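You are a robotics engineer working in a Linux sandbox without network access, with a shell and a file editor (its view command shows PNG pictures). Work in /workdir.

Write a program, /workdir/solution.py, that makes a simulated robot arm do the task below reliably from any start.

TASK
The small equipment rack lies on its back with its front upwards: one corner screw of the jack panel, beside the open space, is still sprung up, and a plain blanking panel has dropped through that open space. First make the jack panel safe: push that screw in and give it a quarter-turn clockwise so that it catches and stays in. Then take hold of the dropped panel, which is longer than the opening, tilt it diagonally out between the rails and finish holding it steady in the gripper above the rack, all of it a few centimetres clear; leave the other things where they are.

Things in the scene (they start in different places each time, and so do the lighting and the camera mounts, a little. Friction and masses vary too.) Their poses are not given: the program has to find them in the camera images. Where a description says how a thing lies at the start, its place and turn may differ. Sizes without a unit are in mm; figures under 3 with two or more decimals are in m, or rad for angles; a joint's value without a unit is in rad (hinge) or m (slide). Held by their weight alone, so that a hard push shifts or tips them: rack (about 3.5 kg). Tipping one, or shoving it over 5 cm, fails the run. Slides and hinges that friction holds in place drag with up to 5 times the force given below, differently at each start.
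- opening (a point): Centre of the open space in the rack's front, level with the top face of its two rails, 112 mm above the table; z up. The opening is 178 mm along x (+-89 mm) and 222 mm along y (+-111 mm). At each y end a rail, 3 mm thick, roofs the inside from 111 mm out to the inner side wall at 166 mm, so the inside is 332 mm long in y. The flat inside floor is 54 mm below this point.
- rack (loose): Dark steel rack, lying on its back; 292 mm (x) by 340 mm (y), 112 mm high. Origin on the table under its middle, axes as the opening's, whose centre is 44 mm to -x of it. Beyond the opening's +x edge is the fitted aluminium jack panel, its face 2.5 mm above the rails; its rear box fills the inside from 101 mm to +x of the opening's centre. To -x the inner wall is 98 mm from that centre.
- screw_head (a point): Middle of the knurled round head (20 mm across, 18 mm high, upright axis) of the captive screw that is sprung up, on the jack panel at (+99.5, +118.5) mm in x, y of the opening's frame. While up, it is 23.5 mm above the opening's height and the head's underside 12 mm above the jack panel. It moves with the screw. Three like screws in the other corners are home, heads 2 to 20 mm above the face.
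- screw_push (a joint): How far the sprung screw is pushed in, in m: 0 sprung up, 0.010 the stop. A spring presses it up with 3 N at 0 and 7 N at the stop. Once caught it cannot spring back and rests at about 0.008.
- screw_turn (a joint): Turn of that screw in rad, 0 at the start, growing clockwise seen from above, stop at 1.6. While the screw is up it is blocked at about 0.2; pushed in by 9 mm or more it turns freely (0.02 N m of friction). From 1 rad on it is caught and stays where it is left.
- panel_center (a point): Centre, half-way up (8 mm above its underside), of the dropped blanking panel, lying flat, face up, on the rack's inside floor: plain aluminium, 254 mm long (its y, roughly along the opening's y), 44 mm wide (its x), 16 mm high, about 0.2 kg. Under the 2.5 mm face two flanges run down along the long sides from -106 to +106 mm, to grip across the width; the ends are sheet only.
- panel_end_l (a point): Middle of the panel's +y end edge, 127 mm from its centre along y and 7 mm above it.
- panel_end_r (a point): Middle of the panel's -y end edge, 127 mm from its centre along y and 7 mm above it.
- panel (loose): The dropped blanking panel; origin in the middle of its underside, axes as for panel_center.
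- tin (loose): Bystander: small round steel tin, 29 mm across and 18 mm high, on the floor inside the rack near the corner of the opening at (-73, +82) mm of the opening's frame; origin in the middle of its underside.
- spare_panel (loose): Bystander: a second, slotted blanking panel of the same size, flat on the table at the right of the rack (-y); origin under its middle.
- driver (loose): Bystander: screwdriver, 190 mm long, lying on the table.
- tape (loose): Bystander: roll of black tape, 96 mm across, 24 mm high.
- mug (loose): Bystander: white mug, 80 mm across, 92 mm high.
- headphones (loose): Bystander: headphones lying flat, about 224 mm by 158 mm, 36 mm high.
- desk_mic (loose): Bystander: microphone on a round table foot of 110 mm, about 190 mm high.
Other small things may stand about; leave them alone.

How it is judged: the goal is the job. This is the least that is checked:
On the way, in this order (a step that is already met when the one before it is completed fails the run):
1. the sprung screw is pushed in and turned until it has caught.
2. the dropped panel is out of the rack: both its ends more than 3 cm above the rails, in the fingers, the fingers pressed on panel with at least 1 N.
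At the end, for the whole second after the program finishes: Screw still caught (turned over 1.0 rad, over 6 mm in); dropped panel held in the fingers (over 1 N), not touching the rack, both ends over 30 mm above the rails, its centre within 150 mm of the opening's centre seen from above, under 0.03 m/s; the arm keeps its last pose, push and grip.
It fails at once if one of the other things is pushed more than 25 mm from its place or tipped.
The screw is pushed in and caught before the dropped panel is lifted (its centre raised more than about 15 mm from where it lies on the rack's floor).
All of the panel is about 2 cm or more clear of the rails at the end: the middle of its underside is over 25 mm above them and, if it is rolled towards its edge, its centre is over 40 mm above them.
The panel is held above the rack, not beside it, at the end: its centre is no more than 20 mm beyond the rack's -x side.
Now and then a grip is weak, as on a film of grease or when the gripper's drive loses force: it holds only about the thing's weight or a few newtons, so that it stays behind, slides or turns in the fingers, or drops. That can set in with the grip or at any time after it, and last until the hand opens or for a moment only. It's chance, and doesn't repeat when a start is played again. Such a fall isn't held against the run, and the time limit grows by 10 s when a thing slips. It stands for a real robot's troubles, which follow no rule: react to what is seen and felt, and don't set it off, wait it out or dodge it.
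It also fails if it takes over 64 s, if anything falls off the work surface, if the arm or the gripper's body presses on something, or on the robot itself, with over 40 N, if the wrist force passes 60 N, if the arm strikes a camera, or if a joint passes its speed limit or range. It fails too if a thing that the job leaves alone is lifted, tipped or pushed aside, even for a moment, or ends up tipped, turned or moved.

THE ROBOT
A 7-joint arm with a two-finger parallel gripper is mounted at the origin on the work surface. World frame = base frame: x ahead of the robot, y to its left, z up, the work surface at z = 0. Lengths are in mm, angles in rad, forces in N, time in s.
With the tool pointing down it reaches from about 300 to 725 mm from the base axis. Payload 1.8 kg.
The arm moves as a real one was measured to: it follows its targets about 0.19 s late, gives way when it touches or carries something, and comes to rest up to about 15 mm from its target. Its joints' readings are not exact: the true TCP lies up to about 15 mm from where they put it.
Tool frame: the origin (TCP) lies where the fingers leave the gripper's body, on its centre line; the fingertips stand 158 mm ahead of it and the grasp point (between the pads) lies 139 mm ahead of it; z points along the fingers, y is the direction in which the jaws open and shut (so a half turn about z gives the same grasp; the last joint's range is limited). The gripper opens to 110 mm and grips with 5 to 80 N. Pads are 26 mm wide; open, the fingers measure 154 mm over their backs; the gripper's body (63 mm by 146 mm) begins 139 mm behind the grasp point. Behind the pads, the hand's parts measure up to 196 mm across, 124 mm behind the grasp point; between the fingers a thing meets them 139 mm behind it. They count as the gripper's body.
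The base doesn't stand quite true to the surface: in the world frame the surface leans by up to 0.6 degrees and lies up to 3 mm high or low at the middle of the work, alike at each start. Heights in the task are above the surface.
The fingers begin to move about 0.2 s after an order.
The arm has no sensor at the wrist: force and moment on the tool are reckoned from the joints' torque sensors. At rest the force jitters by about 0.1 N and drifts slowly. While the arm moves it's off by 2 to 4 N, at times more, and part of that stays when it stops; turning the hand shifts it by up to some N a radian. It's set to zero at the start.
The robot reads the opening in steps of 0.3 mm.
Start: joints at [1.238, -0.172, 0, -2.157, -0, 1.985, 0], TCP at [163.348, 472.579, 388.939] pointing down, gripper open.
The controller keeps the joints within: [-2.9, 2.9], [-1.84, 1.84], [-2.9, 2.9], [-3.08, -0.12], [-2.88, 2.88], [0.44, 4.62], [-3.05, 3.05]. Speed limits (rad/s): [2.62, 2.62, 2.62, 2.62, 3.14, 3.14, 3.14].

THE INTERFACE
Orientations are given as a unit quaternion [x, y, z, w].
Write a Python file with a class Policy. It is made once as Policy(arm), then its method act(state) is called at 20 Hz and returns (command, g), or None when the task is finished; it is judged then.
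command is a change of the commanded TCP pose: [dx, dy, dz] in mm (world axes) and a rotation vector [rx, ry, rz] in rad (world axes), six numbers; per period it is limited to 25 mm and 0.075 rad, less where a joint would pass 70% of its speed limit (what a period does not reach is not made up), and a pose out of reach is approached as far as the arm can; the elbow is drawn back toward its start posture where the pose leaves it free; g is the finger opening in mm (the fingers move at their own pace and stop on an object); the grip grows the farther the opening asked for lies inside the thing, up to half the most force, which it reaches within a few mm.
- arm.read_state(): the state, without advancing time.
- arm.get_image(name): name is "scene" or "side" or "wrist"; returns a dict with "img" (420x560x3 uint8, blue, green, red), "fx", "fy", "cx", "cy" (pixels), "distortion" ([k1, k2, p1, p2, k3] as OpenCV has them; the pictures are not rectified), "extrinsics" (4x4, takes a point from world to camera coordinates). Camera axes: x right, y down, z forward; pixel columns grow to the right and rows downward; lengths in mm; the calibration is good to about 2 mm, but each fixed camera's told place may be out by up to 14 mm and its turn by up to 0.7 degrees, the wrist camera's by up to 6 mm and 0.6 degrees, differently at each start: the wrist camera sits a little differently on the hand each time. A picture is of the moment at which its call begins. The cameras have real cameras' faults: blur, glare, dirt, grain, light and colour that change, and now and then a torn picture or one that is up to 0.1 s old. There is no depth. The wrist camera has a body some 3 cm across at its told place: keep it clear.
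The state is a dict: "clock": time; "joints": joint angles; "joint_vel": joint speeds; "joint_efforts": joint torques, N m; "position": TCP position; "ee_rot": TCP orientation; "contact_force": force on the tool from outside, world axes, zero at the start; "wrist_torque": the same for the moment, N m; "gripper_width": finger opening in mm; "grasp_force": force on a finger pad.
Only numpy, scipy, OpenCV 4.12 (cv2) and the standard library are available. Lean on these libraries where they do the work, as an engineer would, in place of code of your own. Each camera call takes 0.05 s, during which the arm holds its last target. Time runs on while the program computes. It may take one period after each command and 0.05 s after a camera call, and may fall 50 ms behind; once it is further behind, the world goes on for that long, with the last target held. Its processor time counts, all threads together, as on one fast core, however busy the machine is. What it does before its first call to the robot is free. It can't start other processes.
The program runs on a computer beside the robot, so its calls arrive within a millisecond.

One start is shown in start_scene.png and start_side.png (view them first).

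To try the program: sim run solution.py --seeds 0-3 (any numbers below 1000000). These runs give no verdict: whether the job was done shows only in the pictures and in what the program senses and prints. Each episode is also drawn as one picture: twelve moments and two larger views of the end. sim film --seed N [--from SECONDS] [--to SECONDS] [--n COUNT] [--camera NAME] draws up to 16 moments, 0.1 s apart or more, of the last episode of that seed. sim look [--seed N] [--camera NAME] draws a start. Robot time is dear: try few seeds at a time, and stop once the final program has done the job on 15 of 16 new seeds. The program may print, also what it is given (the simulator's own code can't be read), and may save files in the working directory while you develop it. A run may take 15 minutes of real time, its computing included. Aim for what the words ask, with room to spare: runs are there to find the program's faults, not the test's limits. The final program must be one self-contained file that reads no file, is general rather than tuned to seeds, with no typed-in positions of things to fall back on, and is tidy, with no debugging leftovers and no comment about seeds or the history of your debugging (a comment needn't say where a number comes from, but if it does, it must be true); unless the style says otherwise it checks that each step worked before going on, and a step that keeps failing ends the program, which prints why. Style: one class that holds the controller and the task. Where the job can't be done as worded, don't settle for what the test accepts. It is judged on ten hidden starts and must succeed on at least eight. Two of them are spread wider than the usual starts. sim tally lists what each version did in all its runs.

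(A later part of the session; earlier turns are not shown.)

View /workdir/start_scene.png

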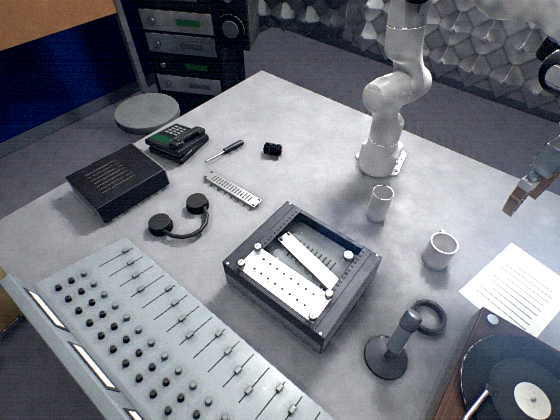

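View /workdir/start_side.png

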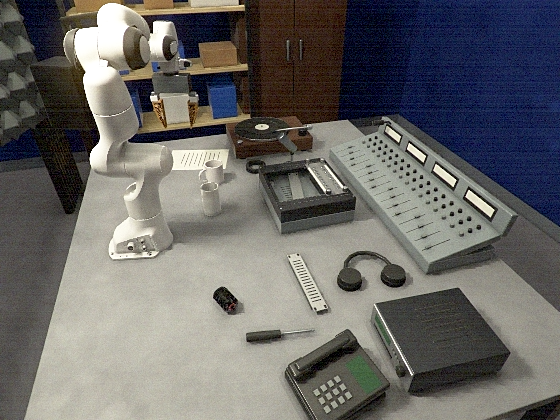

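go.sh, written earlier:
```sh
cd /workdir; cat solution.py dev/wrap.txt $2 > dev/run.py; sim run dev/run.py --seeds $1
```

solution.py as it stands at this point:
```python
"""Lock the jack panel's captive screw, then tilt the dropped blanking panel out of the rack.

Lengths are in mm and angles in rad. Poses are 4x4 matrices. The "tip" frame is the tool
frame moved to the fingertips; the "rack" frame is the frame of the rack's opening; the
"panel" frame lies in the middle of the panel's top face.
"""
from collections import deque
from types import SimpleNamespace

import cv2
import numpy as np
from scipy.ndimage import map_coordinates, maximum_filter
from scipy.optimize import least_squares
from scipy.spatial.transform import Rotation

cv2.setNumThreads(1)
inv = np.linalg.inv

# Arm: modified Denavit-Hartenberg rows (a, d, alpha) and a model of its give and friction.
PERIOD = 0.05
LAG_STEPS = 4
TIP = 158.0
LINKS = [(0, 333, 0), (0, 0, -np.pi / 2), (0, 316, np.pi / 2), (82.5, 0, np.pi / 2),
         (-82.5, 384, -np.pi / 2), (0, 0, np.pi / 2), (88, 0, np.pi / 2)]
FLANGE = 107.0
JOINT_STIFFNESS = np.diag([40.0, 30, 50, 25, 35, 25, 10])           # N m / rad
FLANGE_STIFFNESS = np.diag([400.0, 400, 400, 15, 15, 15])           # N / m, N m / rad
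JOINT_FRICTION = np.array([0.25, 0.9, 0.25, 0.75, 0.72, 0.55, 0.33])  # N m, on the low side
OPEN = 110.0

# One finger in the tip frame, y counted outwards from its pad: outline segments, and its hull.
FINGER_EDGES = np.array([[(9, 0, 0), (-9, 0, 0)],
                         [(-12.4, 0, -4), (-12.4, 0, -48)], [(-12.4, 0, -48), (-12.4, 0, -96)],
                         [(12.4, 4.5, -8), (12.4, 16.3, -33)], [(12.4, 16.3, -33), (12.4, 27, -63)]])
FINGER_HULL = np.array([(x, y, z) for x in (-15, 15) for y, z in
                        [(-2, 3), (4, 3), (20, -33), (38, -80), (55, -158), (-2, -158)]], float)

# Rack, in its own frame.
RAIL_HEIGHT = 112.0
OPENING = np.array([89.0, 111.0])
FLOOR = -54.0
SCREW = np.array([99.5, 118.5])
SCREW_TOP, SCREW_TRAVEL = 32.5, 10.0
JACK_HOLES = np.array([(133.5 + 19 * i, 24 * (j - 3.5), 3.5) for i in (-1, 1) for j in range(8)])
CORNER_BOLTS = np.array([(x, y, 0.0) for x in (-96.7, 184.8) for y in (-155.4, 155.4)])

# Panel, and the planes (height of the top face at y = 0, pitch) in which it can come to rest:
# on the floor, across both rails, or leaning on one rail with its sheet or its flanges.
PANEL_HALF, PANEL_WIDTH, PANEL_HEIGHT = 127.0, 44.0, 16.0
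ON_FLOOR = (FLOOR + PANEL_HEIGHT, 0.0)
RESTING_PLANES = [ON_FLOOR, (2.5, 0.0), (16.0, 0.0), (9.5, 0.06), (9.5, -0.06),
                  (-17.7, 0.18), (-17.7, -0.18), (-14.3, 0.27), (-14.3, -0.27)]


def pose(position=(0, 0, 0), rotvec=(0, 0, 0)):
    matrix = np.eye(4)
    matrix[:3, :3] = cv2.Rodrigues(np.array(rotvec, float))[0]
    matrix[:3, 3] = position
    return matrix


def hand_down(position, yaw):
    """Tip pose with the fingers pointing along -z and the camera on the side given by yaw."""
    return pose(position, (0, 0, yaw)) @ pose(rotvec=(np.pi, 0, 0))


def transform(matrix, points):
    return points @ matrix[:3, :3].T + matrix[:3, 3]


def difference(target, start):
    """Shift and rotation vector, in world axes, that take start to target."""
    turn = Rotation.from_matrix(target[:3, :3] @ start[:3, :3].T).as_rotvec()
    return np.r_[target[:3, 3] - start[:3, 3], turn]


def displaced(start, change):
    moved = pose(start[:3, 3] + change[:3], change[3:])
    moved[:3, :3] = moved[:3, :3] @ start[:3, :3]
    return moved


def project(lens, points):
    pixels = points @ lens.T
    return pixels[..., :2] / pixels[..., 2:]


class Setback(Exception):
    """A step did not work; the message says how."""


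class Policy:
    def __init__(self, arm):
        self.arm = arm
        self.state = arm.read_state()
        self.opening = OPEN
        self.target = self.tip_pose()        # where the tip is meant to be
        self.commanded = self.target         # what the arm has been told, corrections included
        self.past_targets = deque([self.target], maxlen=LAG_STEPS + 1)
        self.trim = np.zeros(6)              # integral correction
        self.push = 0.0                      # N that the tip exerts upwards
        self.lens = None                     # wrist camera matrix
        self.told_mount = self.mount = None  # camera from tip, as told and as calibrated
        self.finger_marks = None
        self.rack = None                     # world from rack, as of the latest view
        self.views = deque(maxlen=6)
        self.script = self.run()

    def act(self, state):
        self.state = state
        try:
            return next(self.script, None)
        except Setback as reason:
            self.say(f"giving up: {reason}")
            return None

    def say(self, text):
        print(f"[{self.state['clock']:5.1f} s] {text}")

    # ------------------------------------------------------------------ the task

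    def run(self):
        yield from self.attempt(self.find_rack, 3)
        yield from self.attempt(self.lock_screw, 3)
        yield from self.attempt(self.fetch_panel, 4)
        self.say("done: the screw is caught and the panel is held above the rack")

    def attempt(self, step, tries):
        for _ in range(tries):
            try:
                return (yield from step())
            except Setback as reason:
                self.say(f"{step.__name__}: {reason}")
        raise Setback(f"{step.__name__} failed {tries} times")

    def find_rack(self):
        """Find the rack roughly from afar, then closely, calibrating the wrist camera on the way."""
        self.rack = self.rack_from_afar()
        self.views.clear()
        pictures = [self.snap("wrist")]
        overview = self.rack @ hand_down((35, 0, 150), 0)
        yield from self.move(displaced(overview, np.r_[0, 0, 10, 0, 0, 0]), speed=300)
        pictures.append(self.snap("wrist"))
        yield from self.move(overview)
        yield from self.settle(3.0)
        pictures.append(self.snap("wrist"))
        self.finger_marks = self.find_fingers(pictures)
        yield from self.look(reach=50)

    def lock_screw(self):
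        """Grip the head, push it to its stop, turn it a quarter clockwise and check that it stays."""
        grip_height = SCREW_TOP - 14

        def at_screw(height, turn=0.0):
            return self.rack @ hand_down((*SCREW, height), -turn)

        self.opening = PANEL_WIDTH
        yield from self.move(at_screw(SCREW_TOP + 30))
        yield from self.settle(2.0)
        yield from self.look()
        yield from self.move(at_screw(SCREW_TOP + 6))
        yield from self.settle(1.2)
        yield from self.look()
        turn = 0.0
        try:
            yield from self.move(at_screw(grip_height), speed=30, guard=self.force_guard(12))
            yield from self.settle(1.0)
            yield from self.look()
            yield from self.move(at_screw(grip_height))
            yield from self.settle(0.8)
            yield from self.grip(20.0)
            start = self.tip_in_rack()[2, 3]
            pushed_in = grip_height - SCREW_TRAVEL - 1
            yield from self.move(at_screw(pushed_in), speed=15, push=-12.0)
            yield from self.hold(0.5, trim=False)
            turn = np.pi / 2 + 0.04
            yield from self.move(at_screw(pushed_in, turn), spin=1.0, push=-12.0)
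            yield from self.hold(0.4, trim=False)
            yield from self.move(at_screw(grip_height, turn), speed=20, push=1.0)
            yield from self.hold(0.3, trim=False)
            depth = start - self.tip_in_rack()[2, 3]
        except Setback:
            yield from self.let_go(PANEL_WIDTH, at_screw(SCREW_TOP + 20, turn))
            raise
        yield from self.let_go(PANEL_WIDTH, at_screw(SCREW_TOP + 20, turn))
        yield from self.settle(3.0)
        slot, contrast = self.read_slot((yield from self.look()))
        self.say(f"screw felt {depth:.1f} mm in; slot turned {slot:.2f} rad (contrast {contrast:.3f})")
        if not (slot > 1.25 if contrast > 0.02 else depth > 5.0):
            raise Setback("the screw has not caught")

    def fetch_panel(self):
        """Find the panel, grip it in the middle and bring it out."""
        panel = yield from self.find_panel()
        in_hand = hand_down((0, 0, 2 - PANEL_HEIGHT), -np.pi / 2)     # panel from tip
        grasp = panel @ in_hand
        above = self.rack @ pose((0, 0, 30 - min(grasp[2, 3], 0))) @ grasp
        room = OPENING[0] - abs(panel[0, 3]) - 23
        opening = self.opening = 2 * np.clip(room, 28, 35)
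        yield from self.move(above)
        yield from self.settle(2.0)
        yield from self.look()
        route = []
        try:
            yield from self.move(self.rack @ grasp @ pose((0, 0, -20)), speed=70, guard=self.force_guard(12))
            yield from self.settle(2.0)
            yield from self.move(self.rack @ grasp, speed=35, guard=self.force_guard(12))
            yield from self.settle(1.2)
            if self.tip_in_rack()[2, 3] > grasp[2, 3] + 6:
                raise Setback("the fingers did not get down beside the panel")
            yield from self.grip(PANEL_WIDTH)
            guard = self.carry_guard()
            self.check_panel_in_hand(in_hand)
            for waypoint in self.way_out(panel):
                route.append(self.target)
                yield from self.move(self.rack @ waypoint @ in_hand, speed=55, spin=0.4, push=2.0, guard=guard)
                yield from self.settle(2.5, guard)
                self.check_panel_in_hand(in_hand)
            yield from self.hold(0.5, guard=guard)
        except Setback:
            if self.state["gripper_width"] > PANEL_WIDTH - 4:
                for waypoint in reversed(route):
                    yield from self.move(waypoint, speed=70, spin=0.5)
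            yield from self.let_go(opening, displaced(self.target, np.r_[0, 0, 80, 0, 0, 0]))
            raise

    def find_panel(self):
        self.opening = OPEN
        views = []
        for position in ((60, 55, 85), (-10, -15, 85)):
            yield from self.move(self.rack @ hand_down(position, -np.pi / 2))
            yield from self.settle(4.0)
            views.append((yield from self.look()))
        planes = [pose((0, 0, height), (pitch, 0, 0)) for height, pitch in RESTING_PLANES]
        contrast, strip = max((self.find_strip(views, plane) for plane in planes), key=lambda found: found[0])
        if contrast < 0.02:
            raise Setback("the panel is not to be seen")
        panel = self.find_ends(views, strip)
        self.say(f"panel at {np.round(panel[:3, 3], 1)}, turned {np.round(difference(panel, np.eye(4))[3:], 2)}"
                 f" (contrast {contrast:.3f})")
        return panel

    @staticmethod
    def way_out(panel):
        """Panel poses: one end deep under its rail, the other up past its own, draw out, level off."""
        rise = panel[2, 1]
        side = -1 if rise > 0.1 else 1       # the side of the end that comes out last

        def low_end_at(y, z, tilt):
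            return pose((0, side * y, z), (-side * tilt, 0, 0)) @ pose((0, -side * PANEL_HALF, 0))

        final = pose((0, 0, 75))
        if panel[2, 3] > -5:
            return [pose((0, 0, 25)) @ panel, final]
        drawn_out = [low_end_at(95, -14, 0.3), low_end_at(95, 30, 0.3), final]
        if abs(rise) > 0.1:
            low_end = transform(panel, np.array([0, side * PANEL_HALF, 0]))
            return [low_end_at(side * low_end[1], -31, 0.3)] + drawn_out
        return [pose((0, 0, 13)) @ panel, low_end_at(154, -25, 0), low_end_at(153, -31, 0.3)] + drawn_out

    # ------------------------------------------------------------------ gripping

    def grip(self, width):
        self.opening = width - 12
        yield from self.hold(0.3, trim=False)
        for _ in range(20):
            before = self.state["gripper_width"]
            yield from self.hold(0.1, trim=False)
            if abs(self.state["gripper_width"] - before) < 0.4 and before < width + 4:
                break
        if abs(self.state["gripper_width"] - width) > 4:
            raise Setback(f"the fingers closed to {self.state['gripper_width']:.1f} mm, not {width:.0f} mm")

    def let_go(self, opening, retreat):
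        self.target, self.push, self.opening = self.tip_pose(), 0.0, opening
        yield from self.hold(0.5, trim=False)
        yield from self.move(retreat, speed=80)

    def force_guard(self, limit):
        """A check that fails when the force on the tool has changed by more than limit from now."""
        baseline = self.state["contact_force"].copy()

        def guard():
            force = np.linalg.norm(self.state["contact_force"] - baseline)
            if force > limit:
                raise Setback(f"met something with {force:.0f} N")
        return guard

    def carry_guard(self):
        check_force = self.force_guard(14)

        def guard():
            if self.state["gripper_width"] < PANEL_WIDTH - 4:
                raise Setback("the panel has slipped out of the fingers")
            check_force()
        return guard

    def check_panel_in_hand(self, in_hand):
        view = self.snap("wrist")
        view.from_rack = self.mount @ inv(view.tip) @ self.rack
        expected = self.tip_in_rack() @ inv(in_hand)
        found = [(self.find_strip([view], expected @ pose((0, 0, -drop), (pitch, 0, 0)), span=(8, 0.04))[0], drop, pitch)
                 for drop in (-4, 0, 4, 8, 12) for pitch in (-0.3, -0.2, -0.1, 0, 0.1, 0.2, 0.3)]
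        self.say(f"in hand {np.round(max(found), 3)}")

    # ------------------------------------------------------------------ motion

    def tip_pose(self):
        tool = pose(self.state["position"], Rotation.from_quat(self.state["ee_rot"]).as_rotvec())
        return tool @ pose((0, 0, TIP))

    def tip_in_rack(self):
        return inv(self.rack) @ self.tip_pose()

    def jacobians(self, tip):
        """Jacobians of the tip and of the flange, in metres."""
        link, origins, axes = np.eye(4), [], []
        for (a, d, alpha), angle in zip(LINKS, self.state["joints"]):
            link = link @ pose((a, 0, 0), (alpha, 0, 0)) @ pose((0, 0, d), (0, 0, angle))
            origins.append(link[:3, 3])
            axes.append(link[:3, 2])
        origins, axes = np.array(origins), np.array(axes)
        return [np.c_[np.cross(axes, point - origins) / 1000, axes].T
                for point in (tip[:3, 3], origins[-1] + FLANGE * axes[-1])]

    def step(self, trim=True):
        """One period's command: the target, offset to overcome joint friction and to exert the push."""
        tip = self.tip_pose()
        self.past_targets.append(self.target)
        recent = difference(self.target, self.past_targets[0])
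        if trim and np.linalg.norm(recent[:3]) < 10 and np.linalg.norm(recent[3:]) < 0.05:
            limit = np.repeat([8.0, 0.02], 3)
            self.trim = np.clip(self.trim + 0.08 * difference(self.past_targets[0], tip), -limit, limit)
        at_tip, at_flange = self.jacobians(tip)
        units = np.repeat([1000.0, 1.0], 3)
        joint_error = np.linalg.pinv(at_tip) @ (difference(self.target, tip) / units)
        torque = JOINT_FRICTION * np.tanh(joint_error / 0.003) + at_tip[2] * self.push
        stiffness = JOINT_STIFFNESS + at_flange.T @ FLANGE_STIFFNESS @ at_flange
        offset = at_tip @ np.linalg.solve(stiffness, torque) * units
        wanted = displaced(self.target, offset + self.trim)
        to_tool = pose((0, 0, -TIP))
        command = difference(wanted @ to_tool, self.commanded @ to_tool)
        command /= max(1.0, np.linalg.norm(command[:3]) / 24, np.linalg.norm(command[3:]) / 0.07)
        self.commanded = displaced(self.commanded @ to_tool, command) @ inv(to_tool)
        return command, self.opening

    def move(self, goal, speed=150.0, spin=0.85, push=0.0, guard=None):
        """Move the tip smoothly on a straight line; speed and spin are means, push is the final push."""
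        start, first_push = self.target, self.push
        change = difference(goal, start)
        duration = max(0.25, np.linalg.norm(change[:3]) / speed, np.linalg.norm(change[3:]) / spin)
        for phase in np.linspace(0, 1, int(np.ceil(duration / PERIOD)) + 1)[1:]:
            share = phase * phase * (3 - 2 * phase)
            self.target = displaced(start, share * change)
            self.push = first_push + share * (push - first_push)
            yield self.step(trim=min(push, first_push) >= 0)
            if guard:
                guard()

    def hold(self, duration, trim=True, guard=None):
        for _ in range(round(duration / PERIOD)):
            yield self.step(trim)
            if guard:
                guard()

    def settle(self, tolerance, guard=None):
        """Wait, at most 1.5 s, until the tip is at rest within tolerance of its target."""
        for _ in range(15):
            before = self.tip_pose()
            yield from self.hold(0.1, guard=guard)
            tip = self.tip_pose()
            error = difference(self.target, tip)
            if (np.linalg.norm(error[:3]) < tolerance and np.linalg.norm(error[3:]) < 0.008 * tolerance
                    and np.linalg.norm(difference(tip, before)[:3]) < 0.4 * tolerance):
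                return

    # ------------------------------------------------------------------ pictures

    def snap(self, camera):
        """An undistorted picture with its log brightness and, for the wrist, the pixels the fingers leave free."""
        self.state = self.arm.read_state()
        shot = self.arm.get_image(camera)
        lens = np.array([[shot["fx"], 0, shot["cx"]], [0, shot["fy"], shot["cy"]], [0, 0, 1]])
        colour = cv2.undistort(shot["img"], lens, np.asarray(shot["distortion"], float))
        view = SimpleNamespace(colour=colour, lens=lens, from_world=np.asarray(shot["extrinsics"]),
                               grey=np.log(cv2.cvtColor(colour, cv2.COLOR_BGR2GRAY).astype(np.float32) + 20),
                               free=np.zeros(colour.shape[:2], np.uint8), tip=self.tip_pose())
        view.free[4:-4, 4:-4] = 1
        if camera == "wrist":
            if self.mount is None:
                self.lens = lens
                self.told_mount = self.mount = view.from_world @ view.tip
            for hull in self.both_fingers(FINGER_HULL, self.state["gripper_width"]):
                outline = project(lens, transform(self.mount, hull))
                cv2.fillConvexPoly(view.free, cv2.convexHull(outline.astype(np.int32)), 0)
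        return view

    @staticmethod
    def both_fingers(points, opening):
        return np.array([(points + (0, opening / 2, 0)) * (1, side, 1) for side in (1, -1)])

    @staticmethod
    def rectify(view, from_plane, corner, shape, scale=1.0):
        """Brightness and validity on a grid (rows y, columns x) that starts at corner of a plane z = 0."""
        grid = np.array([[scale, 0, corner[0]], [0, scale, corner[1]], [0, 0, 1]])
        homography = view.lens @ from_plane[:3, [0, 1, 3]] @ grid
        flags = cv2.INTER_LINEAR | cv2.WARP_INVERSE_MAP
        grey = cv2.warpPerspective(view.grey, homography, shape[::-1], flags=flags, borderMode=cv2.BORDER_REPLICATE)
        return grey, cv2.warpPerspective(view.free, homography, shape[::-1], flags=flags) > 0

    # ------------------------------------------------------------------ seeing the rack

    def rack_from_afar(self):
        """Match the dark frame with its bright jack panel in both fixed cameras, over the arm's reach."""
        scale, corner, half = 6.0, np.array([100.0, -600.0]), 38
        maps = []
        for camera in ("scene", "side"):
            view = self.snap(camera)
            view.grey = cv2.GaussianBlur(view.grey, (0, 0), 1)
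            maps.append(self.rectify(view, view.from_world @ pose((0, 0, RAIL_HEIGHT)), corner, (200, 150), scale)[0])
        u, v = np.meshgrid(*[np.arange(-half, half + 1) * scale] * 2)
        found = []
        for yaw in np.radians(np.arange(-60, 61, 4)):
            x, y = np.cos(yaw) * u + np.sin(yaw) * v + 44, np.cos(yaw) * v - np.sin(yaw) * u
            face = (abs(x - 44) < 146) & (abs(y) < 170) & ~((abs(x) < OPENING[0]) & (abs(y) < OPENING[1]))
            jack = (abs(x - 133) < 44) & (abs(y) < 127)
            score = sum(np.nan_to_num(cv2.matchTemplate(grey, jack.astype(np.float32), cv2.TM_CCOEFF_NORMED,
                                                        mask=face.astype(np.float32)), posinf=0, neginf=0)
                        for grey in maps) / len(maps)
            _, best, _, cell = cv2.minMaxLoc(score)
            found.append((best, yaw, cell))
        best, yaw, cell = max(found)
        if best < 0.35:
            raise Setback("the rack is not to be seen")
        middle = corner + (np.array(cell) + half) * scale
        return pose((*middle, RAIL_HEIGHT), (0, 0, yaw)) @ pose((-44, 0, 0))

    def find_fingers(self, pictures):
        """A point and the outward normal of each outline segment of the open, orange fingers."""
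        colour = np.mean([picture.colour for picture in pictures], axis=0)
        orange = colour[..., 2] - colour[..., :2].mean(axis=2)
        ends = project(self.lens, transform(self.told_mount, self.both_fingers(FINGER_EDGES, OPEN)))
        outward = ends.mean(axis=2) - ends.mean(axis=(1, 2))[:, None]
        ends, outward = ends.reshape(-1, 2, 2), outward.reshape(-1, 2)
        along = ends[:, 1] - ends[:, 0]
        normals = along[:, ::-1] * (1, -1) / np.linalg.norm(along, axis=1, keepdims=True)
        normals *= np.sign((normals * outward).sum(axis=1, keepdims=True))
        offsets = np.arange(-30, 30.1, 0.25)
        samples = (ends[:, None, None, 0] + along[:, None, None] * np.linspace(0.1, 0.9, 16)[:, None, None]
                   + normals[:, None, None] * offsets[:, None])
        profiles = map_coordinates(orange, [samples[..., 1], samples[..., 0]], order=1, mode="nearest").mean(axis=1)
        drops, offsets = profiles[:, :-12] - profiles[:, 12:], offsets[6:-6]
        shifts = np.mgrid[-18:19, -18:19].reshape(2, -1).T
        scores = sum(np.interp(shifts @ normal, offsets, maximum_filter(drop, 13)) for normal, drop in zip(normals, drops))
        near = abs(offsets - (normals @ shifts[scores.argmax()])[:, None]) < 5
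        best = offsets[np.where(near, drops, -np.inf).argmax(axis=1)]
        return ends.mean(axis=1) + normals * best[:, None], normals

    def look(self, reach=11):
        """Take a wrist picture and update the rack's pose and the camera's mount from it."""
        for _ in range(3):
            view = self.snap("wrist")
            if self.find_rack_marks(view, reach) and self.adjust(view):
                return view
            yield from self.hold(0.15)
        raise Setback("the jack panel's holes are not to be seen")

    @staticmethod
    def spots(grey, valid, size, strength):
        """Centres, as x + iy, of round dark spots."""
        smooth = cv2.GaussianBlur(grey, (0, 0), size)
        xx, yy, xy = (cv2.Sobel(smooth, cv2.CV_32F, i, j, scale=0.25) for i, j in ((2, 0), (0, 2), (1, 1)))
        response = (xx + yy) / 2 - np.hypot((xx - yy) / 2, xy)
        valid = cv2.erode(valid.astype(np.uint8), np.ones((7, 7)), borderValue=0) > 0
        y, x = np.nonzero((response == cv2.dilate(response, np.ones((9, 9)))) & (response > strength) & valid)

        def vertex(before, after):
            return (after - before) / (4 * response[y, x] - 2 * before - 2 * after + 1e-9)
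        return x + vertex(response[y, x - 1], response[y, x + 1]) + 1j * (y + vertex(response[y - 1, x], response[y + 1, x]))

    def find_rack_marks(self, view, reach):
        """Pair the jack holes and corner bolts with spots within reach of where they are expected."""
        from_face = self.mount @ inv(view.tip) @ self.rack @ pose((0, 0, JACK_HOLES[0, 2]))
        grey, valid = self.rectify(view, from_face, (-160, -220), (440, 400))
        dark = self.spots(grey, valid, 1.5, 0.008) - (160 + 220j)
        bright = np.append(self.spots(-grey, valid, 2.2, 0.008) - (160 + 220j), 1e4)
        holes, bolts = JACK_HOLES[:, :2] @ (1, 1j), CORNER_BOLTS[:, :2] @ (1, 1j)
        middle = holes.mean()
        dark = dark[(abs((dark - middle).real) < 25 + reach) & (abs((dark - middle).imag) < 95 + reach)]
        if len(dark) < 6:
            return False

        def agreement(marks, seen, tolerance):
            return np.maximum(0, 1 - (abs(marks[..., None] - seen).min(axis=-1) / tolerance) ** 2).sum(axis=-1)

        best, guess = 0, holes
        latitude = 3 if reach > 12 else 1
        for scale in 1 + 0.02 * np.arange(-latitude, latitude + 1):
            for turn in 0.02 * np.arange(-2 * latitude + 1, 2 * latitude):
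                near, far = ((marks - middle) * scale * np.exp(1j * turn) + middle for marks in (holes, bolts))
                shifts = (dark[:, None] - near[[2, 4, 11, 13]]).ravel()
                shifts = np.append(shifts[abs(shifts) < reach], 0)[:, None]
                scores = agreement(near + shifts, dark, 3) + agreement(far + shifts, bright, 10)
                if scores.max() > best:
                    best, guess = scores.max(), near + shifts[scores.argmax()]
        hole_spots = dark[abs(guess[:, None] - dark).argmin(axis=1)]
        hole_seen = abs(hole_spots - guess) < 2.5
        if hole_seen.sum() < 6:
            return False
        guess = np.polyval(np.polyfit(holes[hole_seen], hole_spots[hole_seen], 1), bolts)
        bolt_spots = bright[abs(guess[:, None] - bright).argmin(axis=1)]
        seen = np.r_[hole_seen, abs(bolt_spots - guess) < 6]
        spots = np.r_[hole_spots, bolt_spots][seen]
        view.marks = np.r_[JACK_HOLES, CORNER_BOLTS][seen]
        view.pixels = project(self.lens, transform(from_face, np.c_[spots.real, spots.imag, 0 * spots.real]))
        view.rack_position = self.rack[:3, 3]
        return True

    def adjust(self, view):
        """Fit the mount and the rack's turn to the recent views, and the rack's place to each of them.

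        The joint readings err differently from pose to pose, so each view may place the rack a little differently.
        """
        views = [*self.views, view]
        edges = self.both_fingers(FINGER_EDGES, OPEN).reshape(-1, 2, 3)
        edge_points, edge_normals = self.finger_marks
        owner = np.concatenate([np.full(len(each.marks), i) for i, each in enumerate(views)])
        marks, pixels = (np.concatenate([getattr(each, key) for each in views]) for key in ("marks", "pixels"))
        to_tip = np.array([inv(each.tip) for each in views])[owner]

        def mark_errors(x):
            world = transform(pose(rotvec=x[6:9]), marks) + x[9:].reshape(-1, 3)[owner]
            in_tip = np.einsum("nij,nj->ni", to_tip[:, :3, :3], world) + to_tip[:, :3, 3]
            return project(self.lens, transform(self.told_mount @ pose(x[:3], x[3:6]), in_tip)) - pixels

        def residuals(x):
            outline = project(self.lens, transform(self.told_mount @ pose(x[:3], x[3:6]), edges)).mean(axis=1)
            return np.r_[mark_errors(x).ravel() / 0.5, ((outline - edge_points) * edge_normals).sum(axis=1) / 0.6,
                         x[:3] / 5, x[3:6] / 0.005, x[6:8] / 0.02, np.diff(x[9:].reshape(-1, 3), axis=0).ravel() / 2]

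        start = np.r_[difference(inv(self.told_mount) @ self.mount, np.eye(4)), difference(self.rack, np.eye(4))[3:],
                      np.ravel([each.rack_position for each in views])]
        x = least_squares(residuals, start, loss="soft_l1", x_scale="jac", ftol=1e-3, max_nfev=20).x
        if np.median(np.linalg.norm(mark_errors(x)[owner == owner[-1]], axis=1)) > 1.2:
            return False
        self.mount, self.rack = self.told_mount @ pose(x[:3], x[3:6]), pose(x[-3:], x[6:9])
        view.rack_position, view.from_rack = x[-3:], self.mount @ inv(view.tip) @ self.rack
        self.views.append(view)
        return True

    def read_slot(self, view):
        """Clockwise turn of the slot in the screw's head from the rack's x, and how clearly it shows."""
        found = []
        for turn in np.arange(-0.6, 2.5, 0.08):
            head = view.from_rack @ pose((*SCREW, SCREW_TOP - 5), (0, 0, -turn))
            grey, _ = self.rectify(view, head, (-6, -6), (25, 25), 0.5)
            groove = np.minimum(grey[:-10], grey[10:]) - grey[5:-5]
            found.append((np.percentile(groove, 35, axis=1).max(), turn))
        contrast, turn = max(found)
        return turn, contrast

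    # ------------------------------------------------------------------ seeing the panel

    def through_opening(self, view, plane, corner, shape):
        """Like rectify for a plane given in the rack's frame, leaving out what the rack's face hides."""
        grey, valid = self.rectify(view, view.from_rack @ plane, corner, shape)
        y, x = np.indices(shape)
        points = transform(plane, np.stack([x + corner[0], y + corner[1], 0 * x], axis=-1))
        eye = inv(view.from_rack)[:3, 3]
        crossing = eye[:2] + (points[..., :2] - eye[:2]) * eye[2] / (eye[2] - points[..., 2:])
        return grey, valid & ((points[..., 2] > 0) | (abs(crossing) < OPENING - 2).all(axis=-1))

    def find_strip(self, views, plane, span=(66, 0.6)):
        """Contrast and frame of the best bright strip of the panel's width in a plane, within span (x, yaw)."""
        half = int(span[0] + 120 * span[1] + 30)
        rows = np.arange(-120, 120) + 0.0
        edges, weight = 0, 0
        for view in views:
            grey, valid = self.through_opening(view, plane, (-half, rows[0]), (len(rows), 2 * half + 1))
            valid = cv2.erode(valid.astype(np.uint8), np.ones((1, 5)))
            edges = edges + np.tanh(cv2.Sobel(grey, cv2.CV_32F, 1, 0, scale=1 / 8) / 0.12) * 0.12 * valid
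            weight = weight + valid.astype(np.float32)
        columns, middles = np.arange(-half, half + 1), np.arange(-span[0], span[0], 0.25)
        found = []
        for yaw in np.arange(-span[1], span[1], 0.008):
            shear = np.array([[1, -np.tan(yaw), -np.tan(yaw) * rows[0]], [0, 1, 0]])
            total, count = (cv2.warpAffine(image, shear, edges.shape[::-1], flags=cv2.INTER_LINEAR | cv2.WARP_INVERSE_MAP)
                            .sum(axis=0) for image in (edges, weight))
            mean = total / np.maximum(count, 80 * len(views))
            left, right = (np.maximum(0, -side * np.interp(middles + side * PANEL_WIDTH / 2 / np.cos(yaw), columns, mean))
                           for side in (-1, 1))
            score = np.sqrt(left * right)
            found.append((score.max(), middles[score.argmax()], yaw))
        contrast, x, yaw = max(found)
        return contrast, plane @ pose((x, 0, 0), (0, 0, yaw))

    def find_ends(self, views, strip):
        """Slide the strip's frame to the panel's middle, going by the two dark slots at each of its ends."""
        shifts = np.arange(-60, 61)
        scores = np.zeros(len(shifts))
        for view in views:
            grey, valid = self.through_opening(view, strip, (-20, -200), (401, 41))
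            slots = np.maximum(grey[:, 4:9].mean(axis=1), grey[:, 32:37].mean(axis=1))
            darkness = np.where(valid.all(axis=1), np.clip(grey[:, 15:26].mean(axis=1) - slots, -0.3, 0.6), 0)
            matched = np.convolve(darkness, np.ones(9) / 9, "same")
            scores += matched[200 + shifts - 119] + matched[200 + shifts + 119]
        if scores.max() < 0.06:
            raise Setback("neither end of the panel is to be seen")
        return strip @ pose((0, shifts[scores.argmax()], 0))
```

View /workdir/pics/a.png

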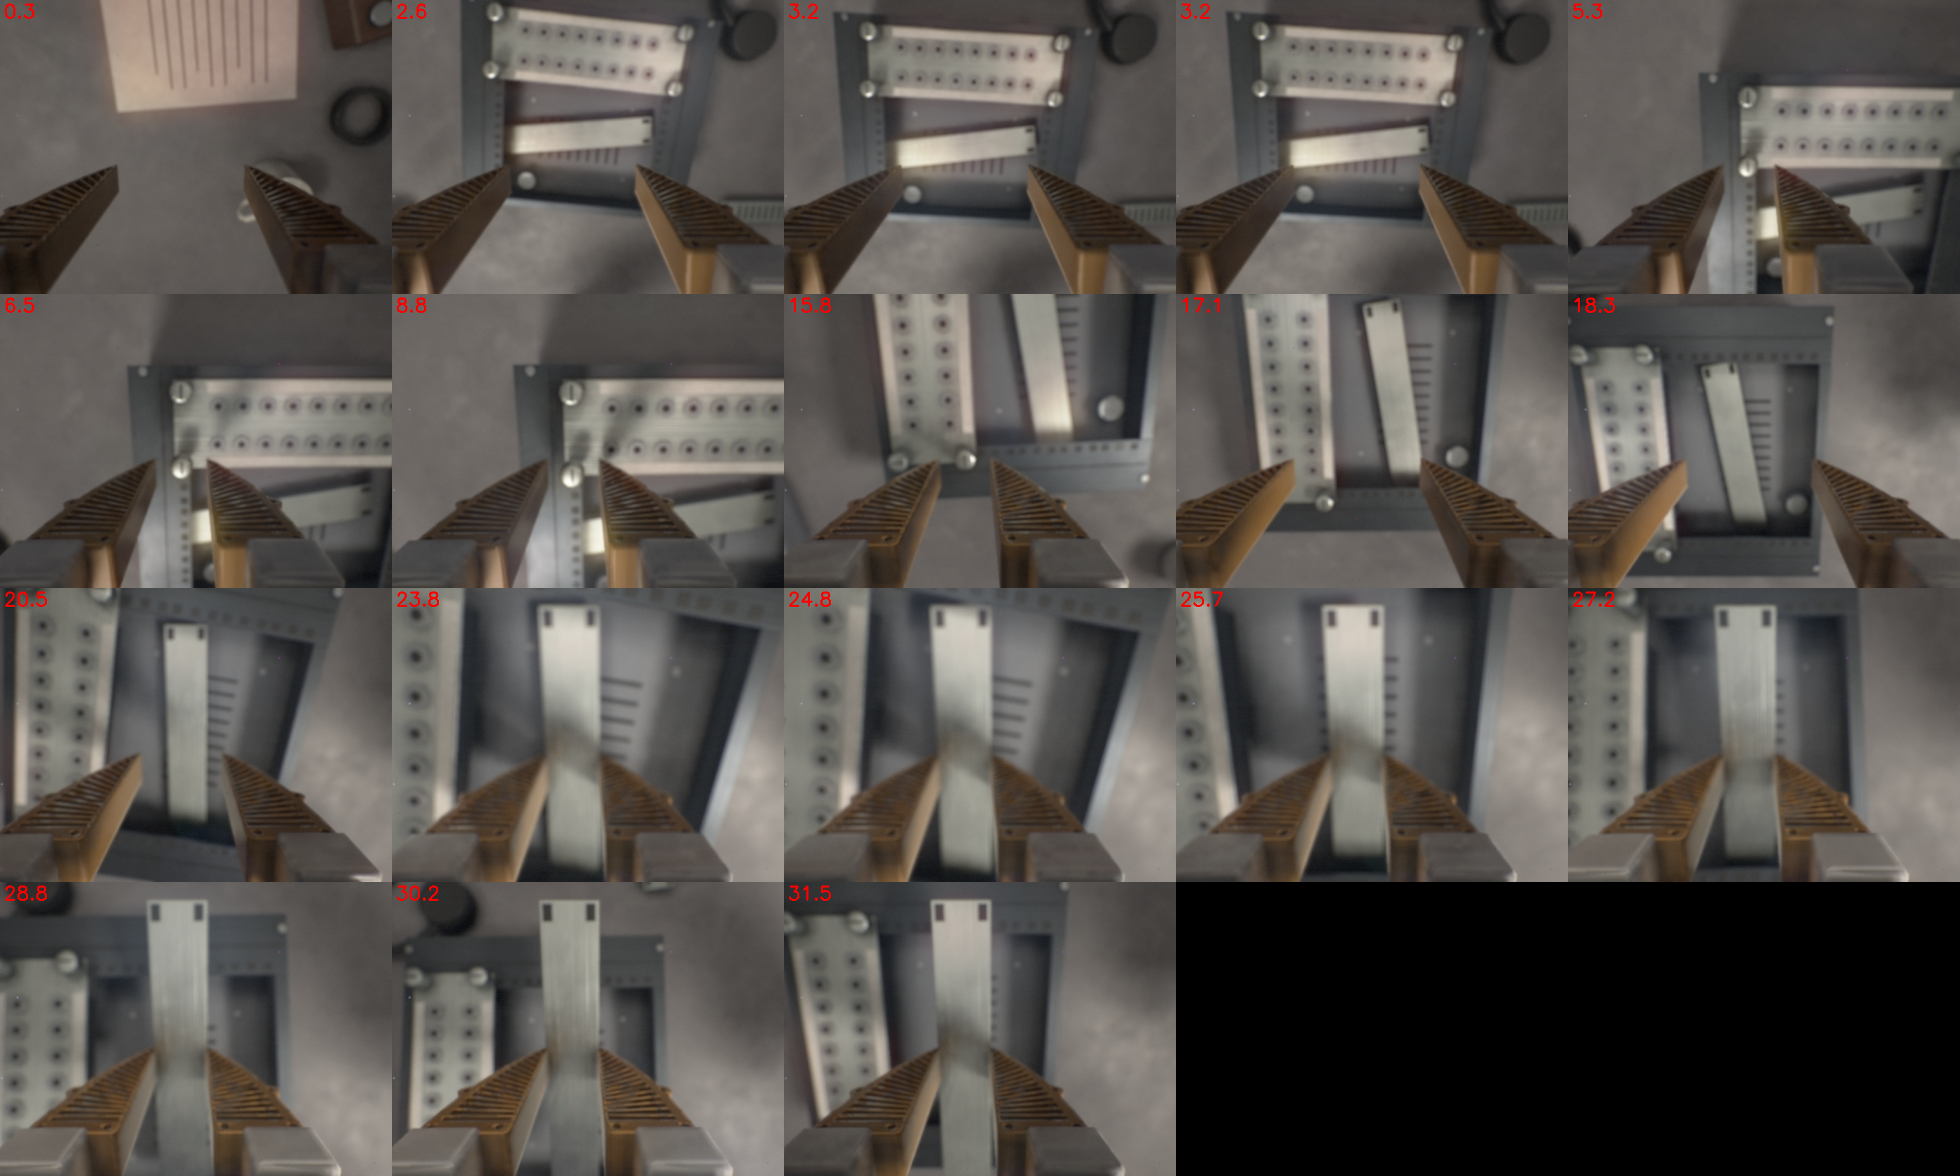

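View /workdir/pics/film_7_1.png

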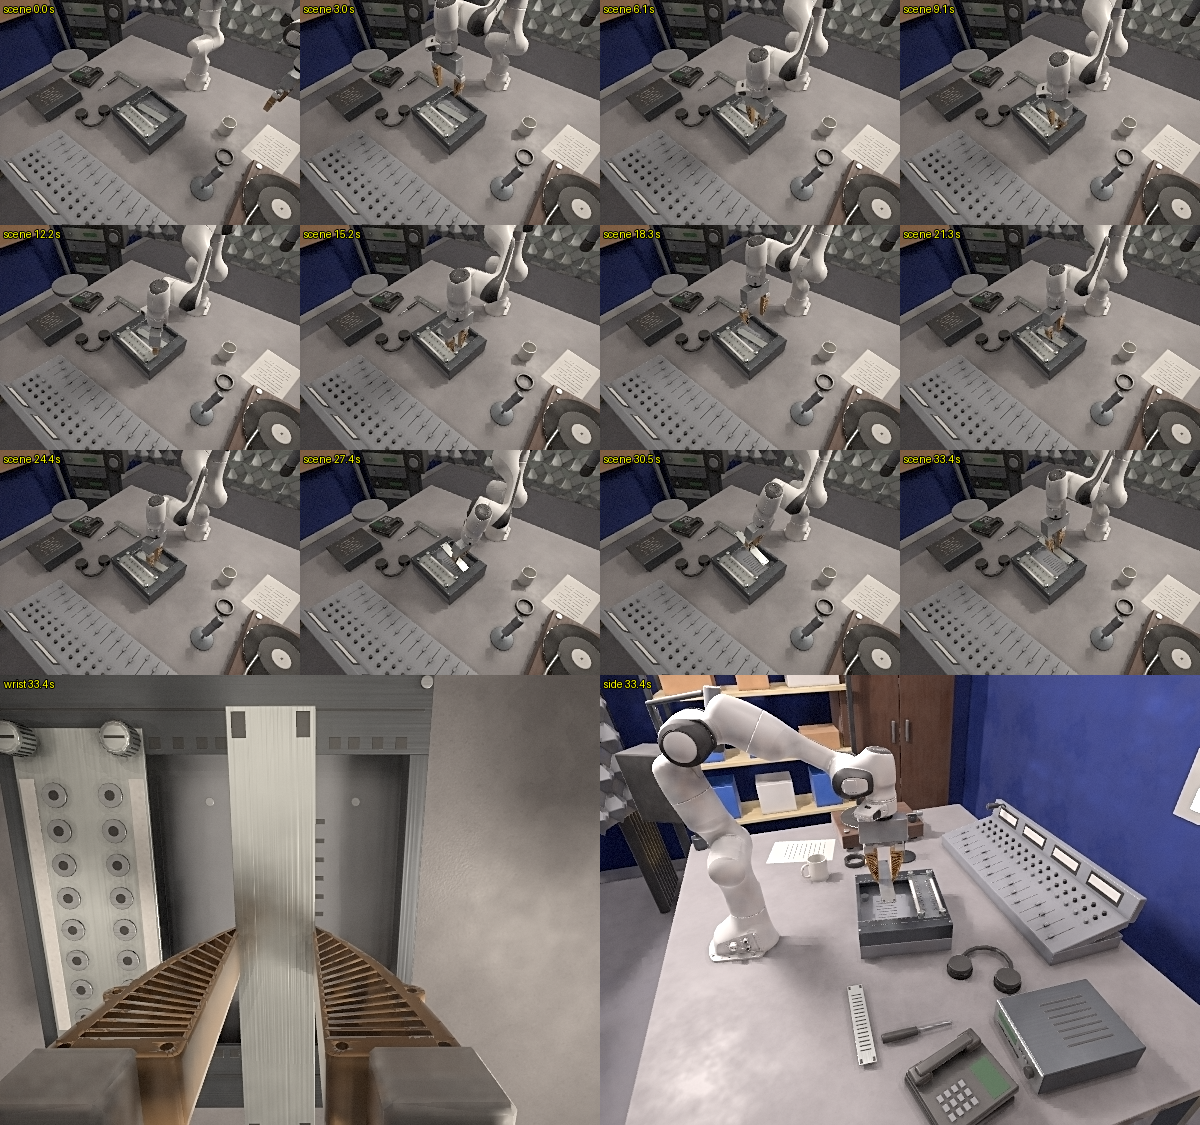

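```bash
cd /workdir; python3 - <<'E'
s=open('solution.py').read()
def rep(a,b):
    global s
    assert s.count(a)==1,a
    s=s.replace(a,b)
def between(a,b,new):
    global s
    i=s.index(a);j=s.index(b,i);s=s[:i]+new+s[j:]
rep("OPEN = 110.0\n","OPEN = 110.0\nPAD_GIVE = 8.0      # more than the pads ever yield on a thing\nGRIP_DEPTH = 14.0   # how far the fingertips reach below the top of the thing they grip\n")
rep("ON_FLOOR = (FLOOR","SLOT = np.array([15.5, 118.5])   # the panel's four mounting slots lie at +- this\nON_FLOOR = (FLOOR")
rep("SCREW_TOP, SCREW_TRAVEL = 32.5, 10.0","SCREW_TOP, SCREW_WIDTH, SCREW_TRAVEL = 32.5, 20.0, 10.0")
between("    def lock_screw","    def find_panel",'''    def lock_screw(self):
        """Grip the head, push it to its stop, turn it a quarter clockwise and check that it stays."""
        grip_height = SCREW_TOP - GRIP_DEPTH
        pushed_in = grip_height - SCREW_TRAVEL - 1
        quarter = np.pi / 2 + 0.02

        def at_screw(height, turn=0.0):
            return self.rack @ hand_down((*SCREW, height), -turn)

        opening = self.opening = SCREW_WIDTH + 24
        yield from self.move(at_screw(SCREW_TOP + 20))
        yield from self.settle(2.5)
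        yield from self.look()
        try:
            yield from self.move(at_screw(grip_height), speed=35, guard=self.force_guard(12))
            yield from self.settle(1.5)
            yield from self.look()
            yield from self.move(at_screw(grip_height))
            yield from self.settle(1.2)
            guard = yield from self.grip(SCREW_WIDTH)
            start = self.tip_in_rack()[2, 3]
            yield from self.move(at_screw(pushed_in), speed=15, push=-12.0, guard=guard)
            yield from self.hold(0.3, trim=False)
            if start - self.tip_in_rack()[2, 3] < 1:
                raise Setback("the screw does not give")
            yield from self.move(at_screw(pushed_in, quarter), spin=1.0, push=-12.0, guard=guard)
            yield from self.hold(0.3, trim=False)
            yield from self.move(at_screw(grip_height, quarter), speed=20)
            yield from self.hold(0.3, trim=False)
            depth = start - self.tip_in_rack()[2, 3]
        except Setback:
            yield from self.let_go(opening, SCREW_TOP + 20)
            raise
        yield from self.let_go(opening, SCREW_TOP + 20)
        yield from self.settle(4.0)
        turn, contrast = self.read_slot((yield from self.look()))
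        self.say(f"screw stays {depth:.1f} mm in; its slot is turned {turn:.2f} rad (contrast {contrast:.3f})")
        if not (turn > 1.25 if contrast > 0.02 else depth > 5.0):
            raise Setback("the screw has not caught")

    def fetch_panel(self):
        """Find the panel, grip it in the middle and bring it out."""
        panel = yield from self.find_panel()
        grasp = panel @ PANEL_GRASP
        opening = self.opening = 2 * np.clip(OPENING[0] - abs(panel[0, 3]) - 23, 28, 35)
        yield from self.move(self.rack @ grasp @ pose((0, 0, -max(GRIP_DEPTH + 25, 25 - grasp[2, 3]))))
        yield from self.settle(3.0)
        yield from self.look()
        way_back = []
        try:
            yield from self.move(self.rack @ grasp @ pose((0, 0, -GRIP_DEPTH - 8)), speed=70, guard=self.force_guard(12))
            yield from self.settle(3.0)
            yield from self.move(self.rack @ grasp, speed=30, guard=self.force_guard(12))
            yield from self.settle(2.0)
            if self.tip_in_rack()[2, 3] > grasp[2, 3] + 6:
                raise Setback("the fingers did not get down beside the panel")
            self.panel_touched = True
            guard = yield from self.grip(PANEL_WIDTH)
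            way_back.append(panel)
            for waypoint in self.way_out(panel):
                yield from self.carry(waypoint, guard, self.force_guard(14))
                way_back.append(waypoint)
                if min(transform(waypoint, PANEL_ENDS)[:, 2]) > PANEL_HEIGHT:
                    way_back = [ACROSS_RAILS, ACROSS_RAILS @ pose((0, 0, 40))]
                self.check_panel_in_hand()
        except Setback:
            for waypoint in reversed(way_back):
                if self.state["gripper_width"] > PANEL_WIDTH - PAD_GIVE:
                    yield from self.move(self.rack @ waypoint @ PANEL_GRASP, speed=60, spin=0.5, push=self.push)
            yield from self.let_go(opening, 50)
            raise

    def carry(self, panel, *checks):
        def guard():
            for check in checks:
                check()
        yield from self.move(self.rack @ panel @ PANEL_GRASP, speed=50, spin=0.35, push=2.0, guard=guard)
        yield from self.settle(3.0, guard)

''')
rep("for height, pitch in RESTING_PLANES]","for height, pitch in (RESTING_PLANES if self.panel_touched else [ON_FLOOR])]")
rep("        self.views = deque(maxlen=6)\n","        self.views = deque(maxlen=6)\n        self.panel_touched = False\n")
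rep("class Setback(",'''PANEL_GRASP = hand_down((0, 0, -GRIP_DEPTH), -np.pi / 2)   # panel from tip
ACROSS_RAILS = pose((0, 0, 5))                             # where a badly held panel is put down


class Setback(''')
rep("SLOT = np.array","PANEL_ENDS = np.array([(0, -PANEL_HALF, 0), (0, PANEL_HALF, 0)])\nSLOT = np.array")
between("    def grip(self","    # ------------------------------------------------------------------ motion",'''    def grip(self, width):
        """Close on a thing of the given width; returns a check that fails once the grip is lost or slack."""
        self.opening = width - 2 * PAD_GIVE
        yield from self.hold(0.3, trim=False)
        for _ in range(12):
            before = self.state["gripper_width"]
            yield from self.hold(0.1, trim=False)
            if abs(self.state["gripper_width"] - before) < 0.4 and before < width + 3:
                break
        if not -PAD_GIVE < self.state["gripper_width"] - width < 3:
            raise Setback(f"the fingers closed to {self.state['gripper_width']:.1f} mm, not {width:.0f} mm")
        forces = deque([np.inf], maxlen=6)

        def guard():
            forces.append(self.state["grasp_force"])
            if self.state["gripper_width"] < width - PAD_GIVE:
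                raise Setback("it has slipped out of the fingers")
            if max(forces) < 15:
                raise Setback(f"the grip has gone slack ({max(forces):.0f} N)")
        return guard

    def let_go(self, opening, height):
        """Stop pushing, open the fingers and rise to a height above the rails."""
        self.target, self.push = self.tip_pose(), 0.0
        yield from self.hold(0.1, trim=False)
        self.opening = opening
        yield from self.hold(0.45, trim=False)
        rise = max(0, height - self.tip_in_rack()[2, 3])
        yield from self.move(displaced(self.target, np.r_[rise * self.rack[:3, 2], 0, 0, 0]), speed=80)

    def force_guard(self, limit):
        """A check that fails when the force on the tool has changed by more than limit from now."""
        baseline = self.state["contact_force"].copy()

        def guard():
            force = np.linalg.norm(self.state["contact_force"] - baseline)
            if force > limit:
                raise Setback(f"met something with {force:.0f} N")
        return guard

    def check_panel_in_hand(self):
        """See, unless a rail hides them, that the slots at the camera's end have kept their place in the hand."""
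        y, x = np.mgrid[-7.5:10:0.5, -20:20.1:0.5]
        pattern = cv2.GaussianBlur(np.float32((abs(abs(x) - SLOT[0]) > 3.5) | (abs(y) > 5.5)), (0, 0), 2)
        for _ in range(2):
            view = self.snap("wrist")
            view.from_rack = self.mount @ inv(view.tip) @ self.rack
            end = self.tip_in_rack() @ inv(PANEL_GRASP) @ pose((0, -SLOT[1], 0))
            if not self.through_opening(view, end, (-20, -7), (17, 41))[1].all():
                return
            found = []
            for rise in range(-16, 17):
                grey, _ = self.rectify(view, view.from_rack @ end @ pose((0, 0, rise)), (-26, -23.5), (99, 105), 0.5)
                _, match, _, cell = cv2.minMaxLoc(cv2.matchTemplate(np.exp(grey), pattern, cv2.TM_CCOEFF_NORMED))
                found.append((match, rise, cell[1] / 2 - 16))
            match, rise, slide = max(found)
            self.say(f"in hand {match:.2f} {rise} {slide}")
            if match > 0.5 and abs(rise) < 8 and abs(slide) < 6:
                return
        raise Setback(f"the panel has moved in the fingers (its end by {slide:.0f} mm along, {rise} mm up)")

''')
rep("share = phase * phase * (3 - 2 * phase)","share = phase ** 3 * (10 - 15 * phase + 6 * phase ** 2)")
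rep("np.linalg.norm(recent[:3]) < 10 and np.linalg.norm(recent[3:]) < 0.05","np.linalg.norm(recent[:3]) < 2 and np.linalg.norm(recent[3:]) < 0.01")
rep("matched[200 + shifts - 119] + matched[200 + shifts + 119]","sum(np.interp(200 + shifts + side * SLOT[1], np.arange(401), matched) for side in (-1, 1))")
open('solution.py','w').write(s)
E
cat > dev/floor.txt <<'E'
PANEL_GRASP = hand_down((0, 0, -21), -np.pi / 2)
_cp=_P.check_panel_in_hand
def _c(s):
    try: _cp(s)
    except Setback as e: print(e)
_P.check_panel_in_hand=_c
E
sh dev/go.sh 2-3 dev/floor.txt
```

```text
seed 2: ran (29.42 s, 0.32 s of it while the program computed)
  peaks (forces smoothed over 0.04 s; joint_speed as a share of its limit): {'wrist_N': 15.81, 'joint_speed': 0.44}
  printed:
    [ 13.8 s] screw stays 7.3 mm in; its slot is turned 1.72 rad (contrast 0.000)
    [ 16.9 s] panel at [ -5.1  10.7 -38. ], turned [ 0.    0.   -0.22] (contrast 0.059)
    [ 22.5 s] in hand 0.89 -2 1.0
    [ 24.1 s] in hand 0.95 -2 1.0
    [ 25.6 s] in hand 0.96 1 1.5
    [ 26.8 s] in hand 0.97 -1 1.0
    [ 28.1 s] in hand 0.95 -3 0.5
    [ 28.1 s] done: the screw is caught and the panel is held above the rack
    tag 2138925
seed 3: ran (28.01 s, 0.31 s of it while the program computed)
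  peaks (forces smoothed over 0.04 s; joint_speed as a share of its limit): {'wrist_N': 16.27, 'joint_speed': 0.44}
  printed:
    [ 12.8 s] screw stays 7.3 mm in; its slot is turned 1.48 rad (contrast 0.020)
    [ 15.3 s] panel at [ 24.6  -3.  -38. ], turned [ 0.    0.   -0.06] (contrast 0.083)
    [ 21.2 s] in hand 0.91 -3 1.0
    [ 22.7 s] in hand 0.96 -4 1.0
    [ 24.1 s] in hand 0.96 -3 1.0
    [ 25.4 s] in hand 0.97 -3 1.0
    [ 26.7 s] in hand 0.95 -3 1.0
    [ 26.7 s] done: the screw is caught and the panel is held above the rack
    tag 2138925
seed 2 drawn, picture: /workdir/pics/film_9_2.png
seed 3 drawn, picture: /workdir/pics/film_9_3.png
2 run
```

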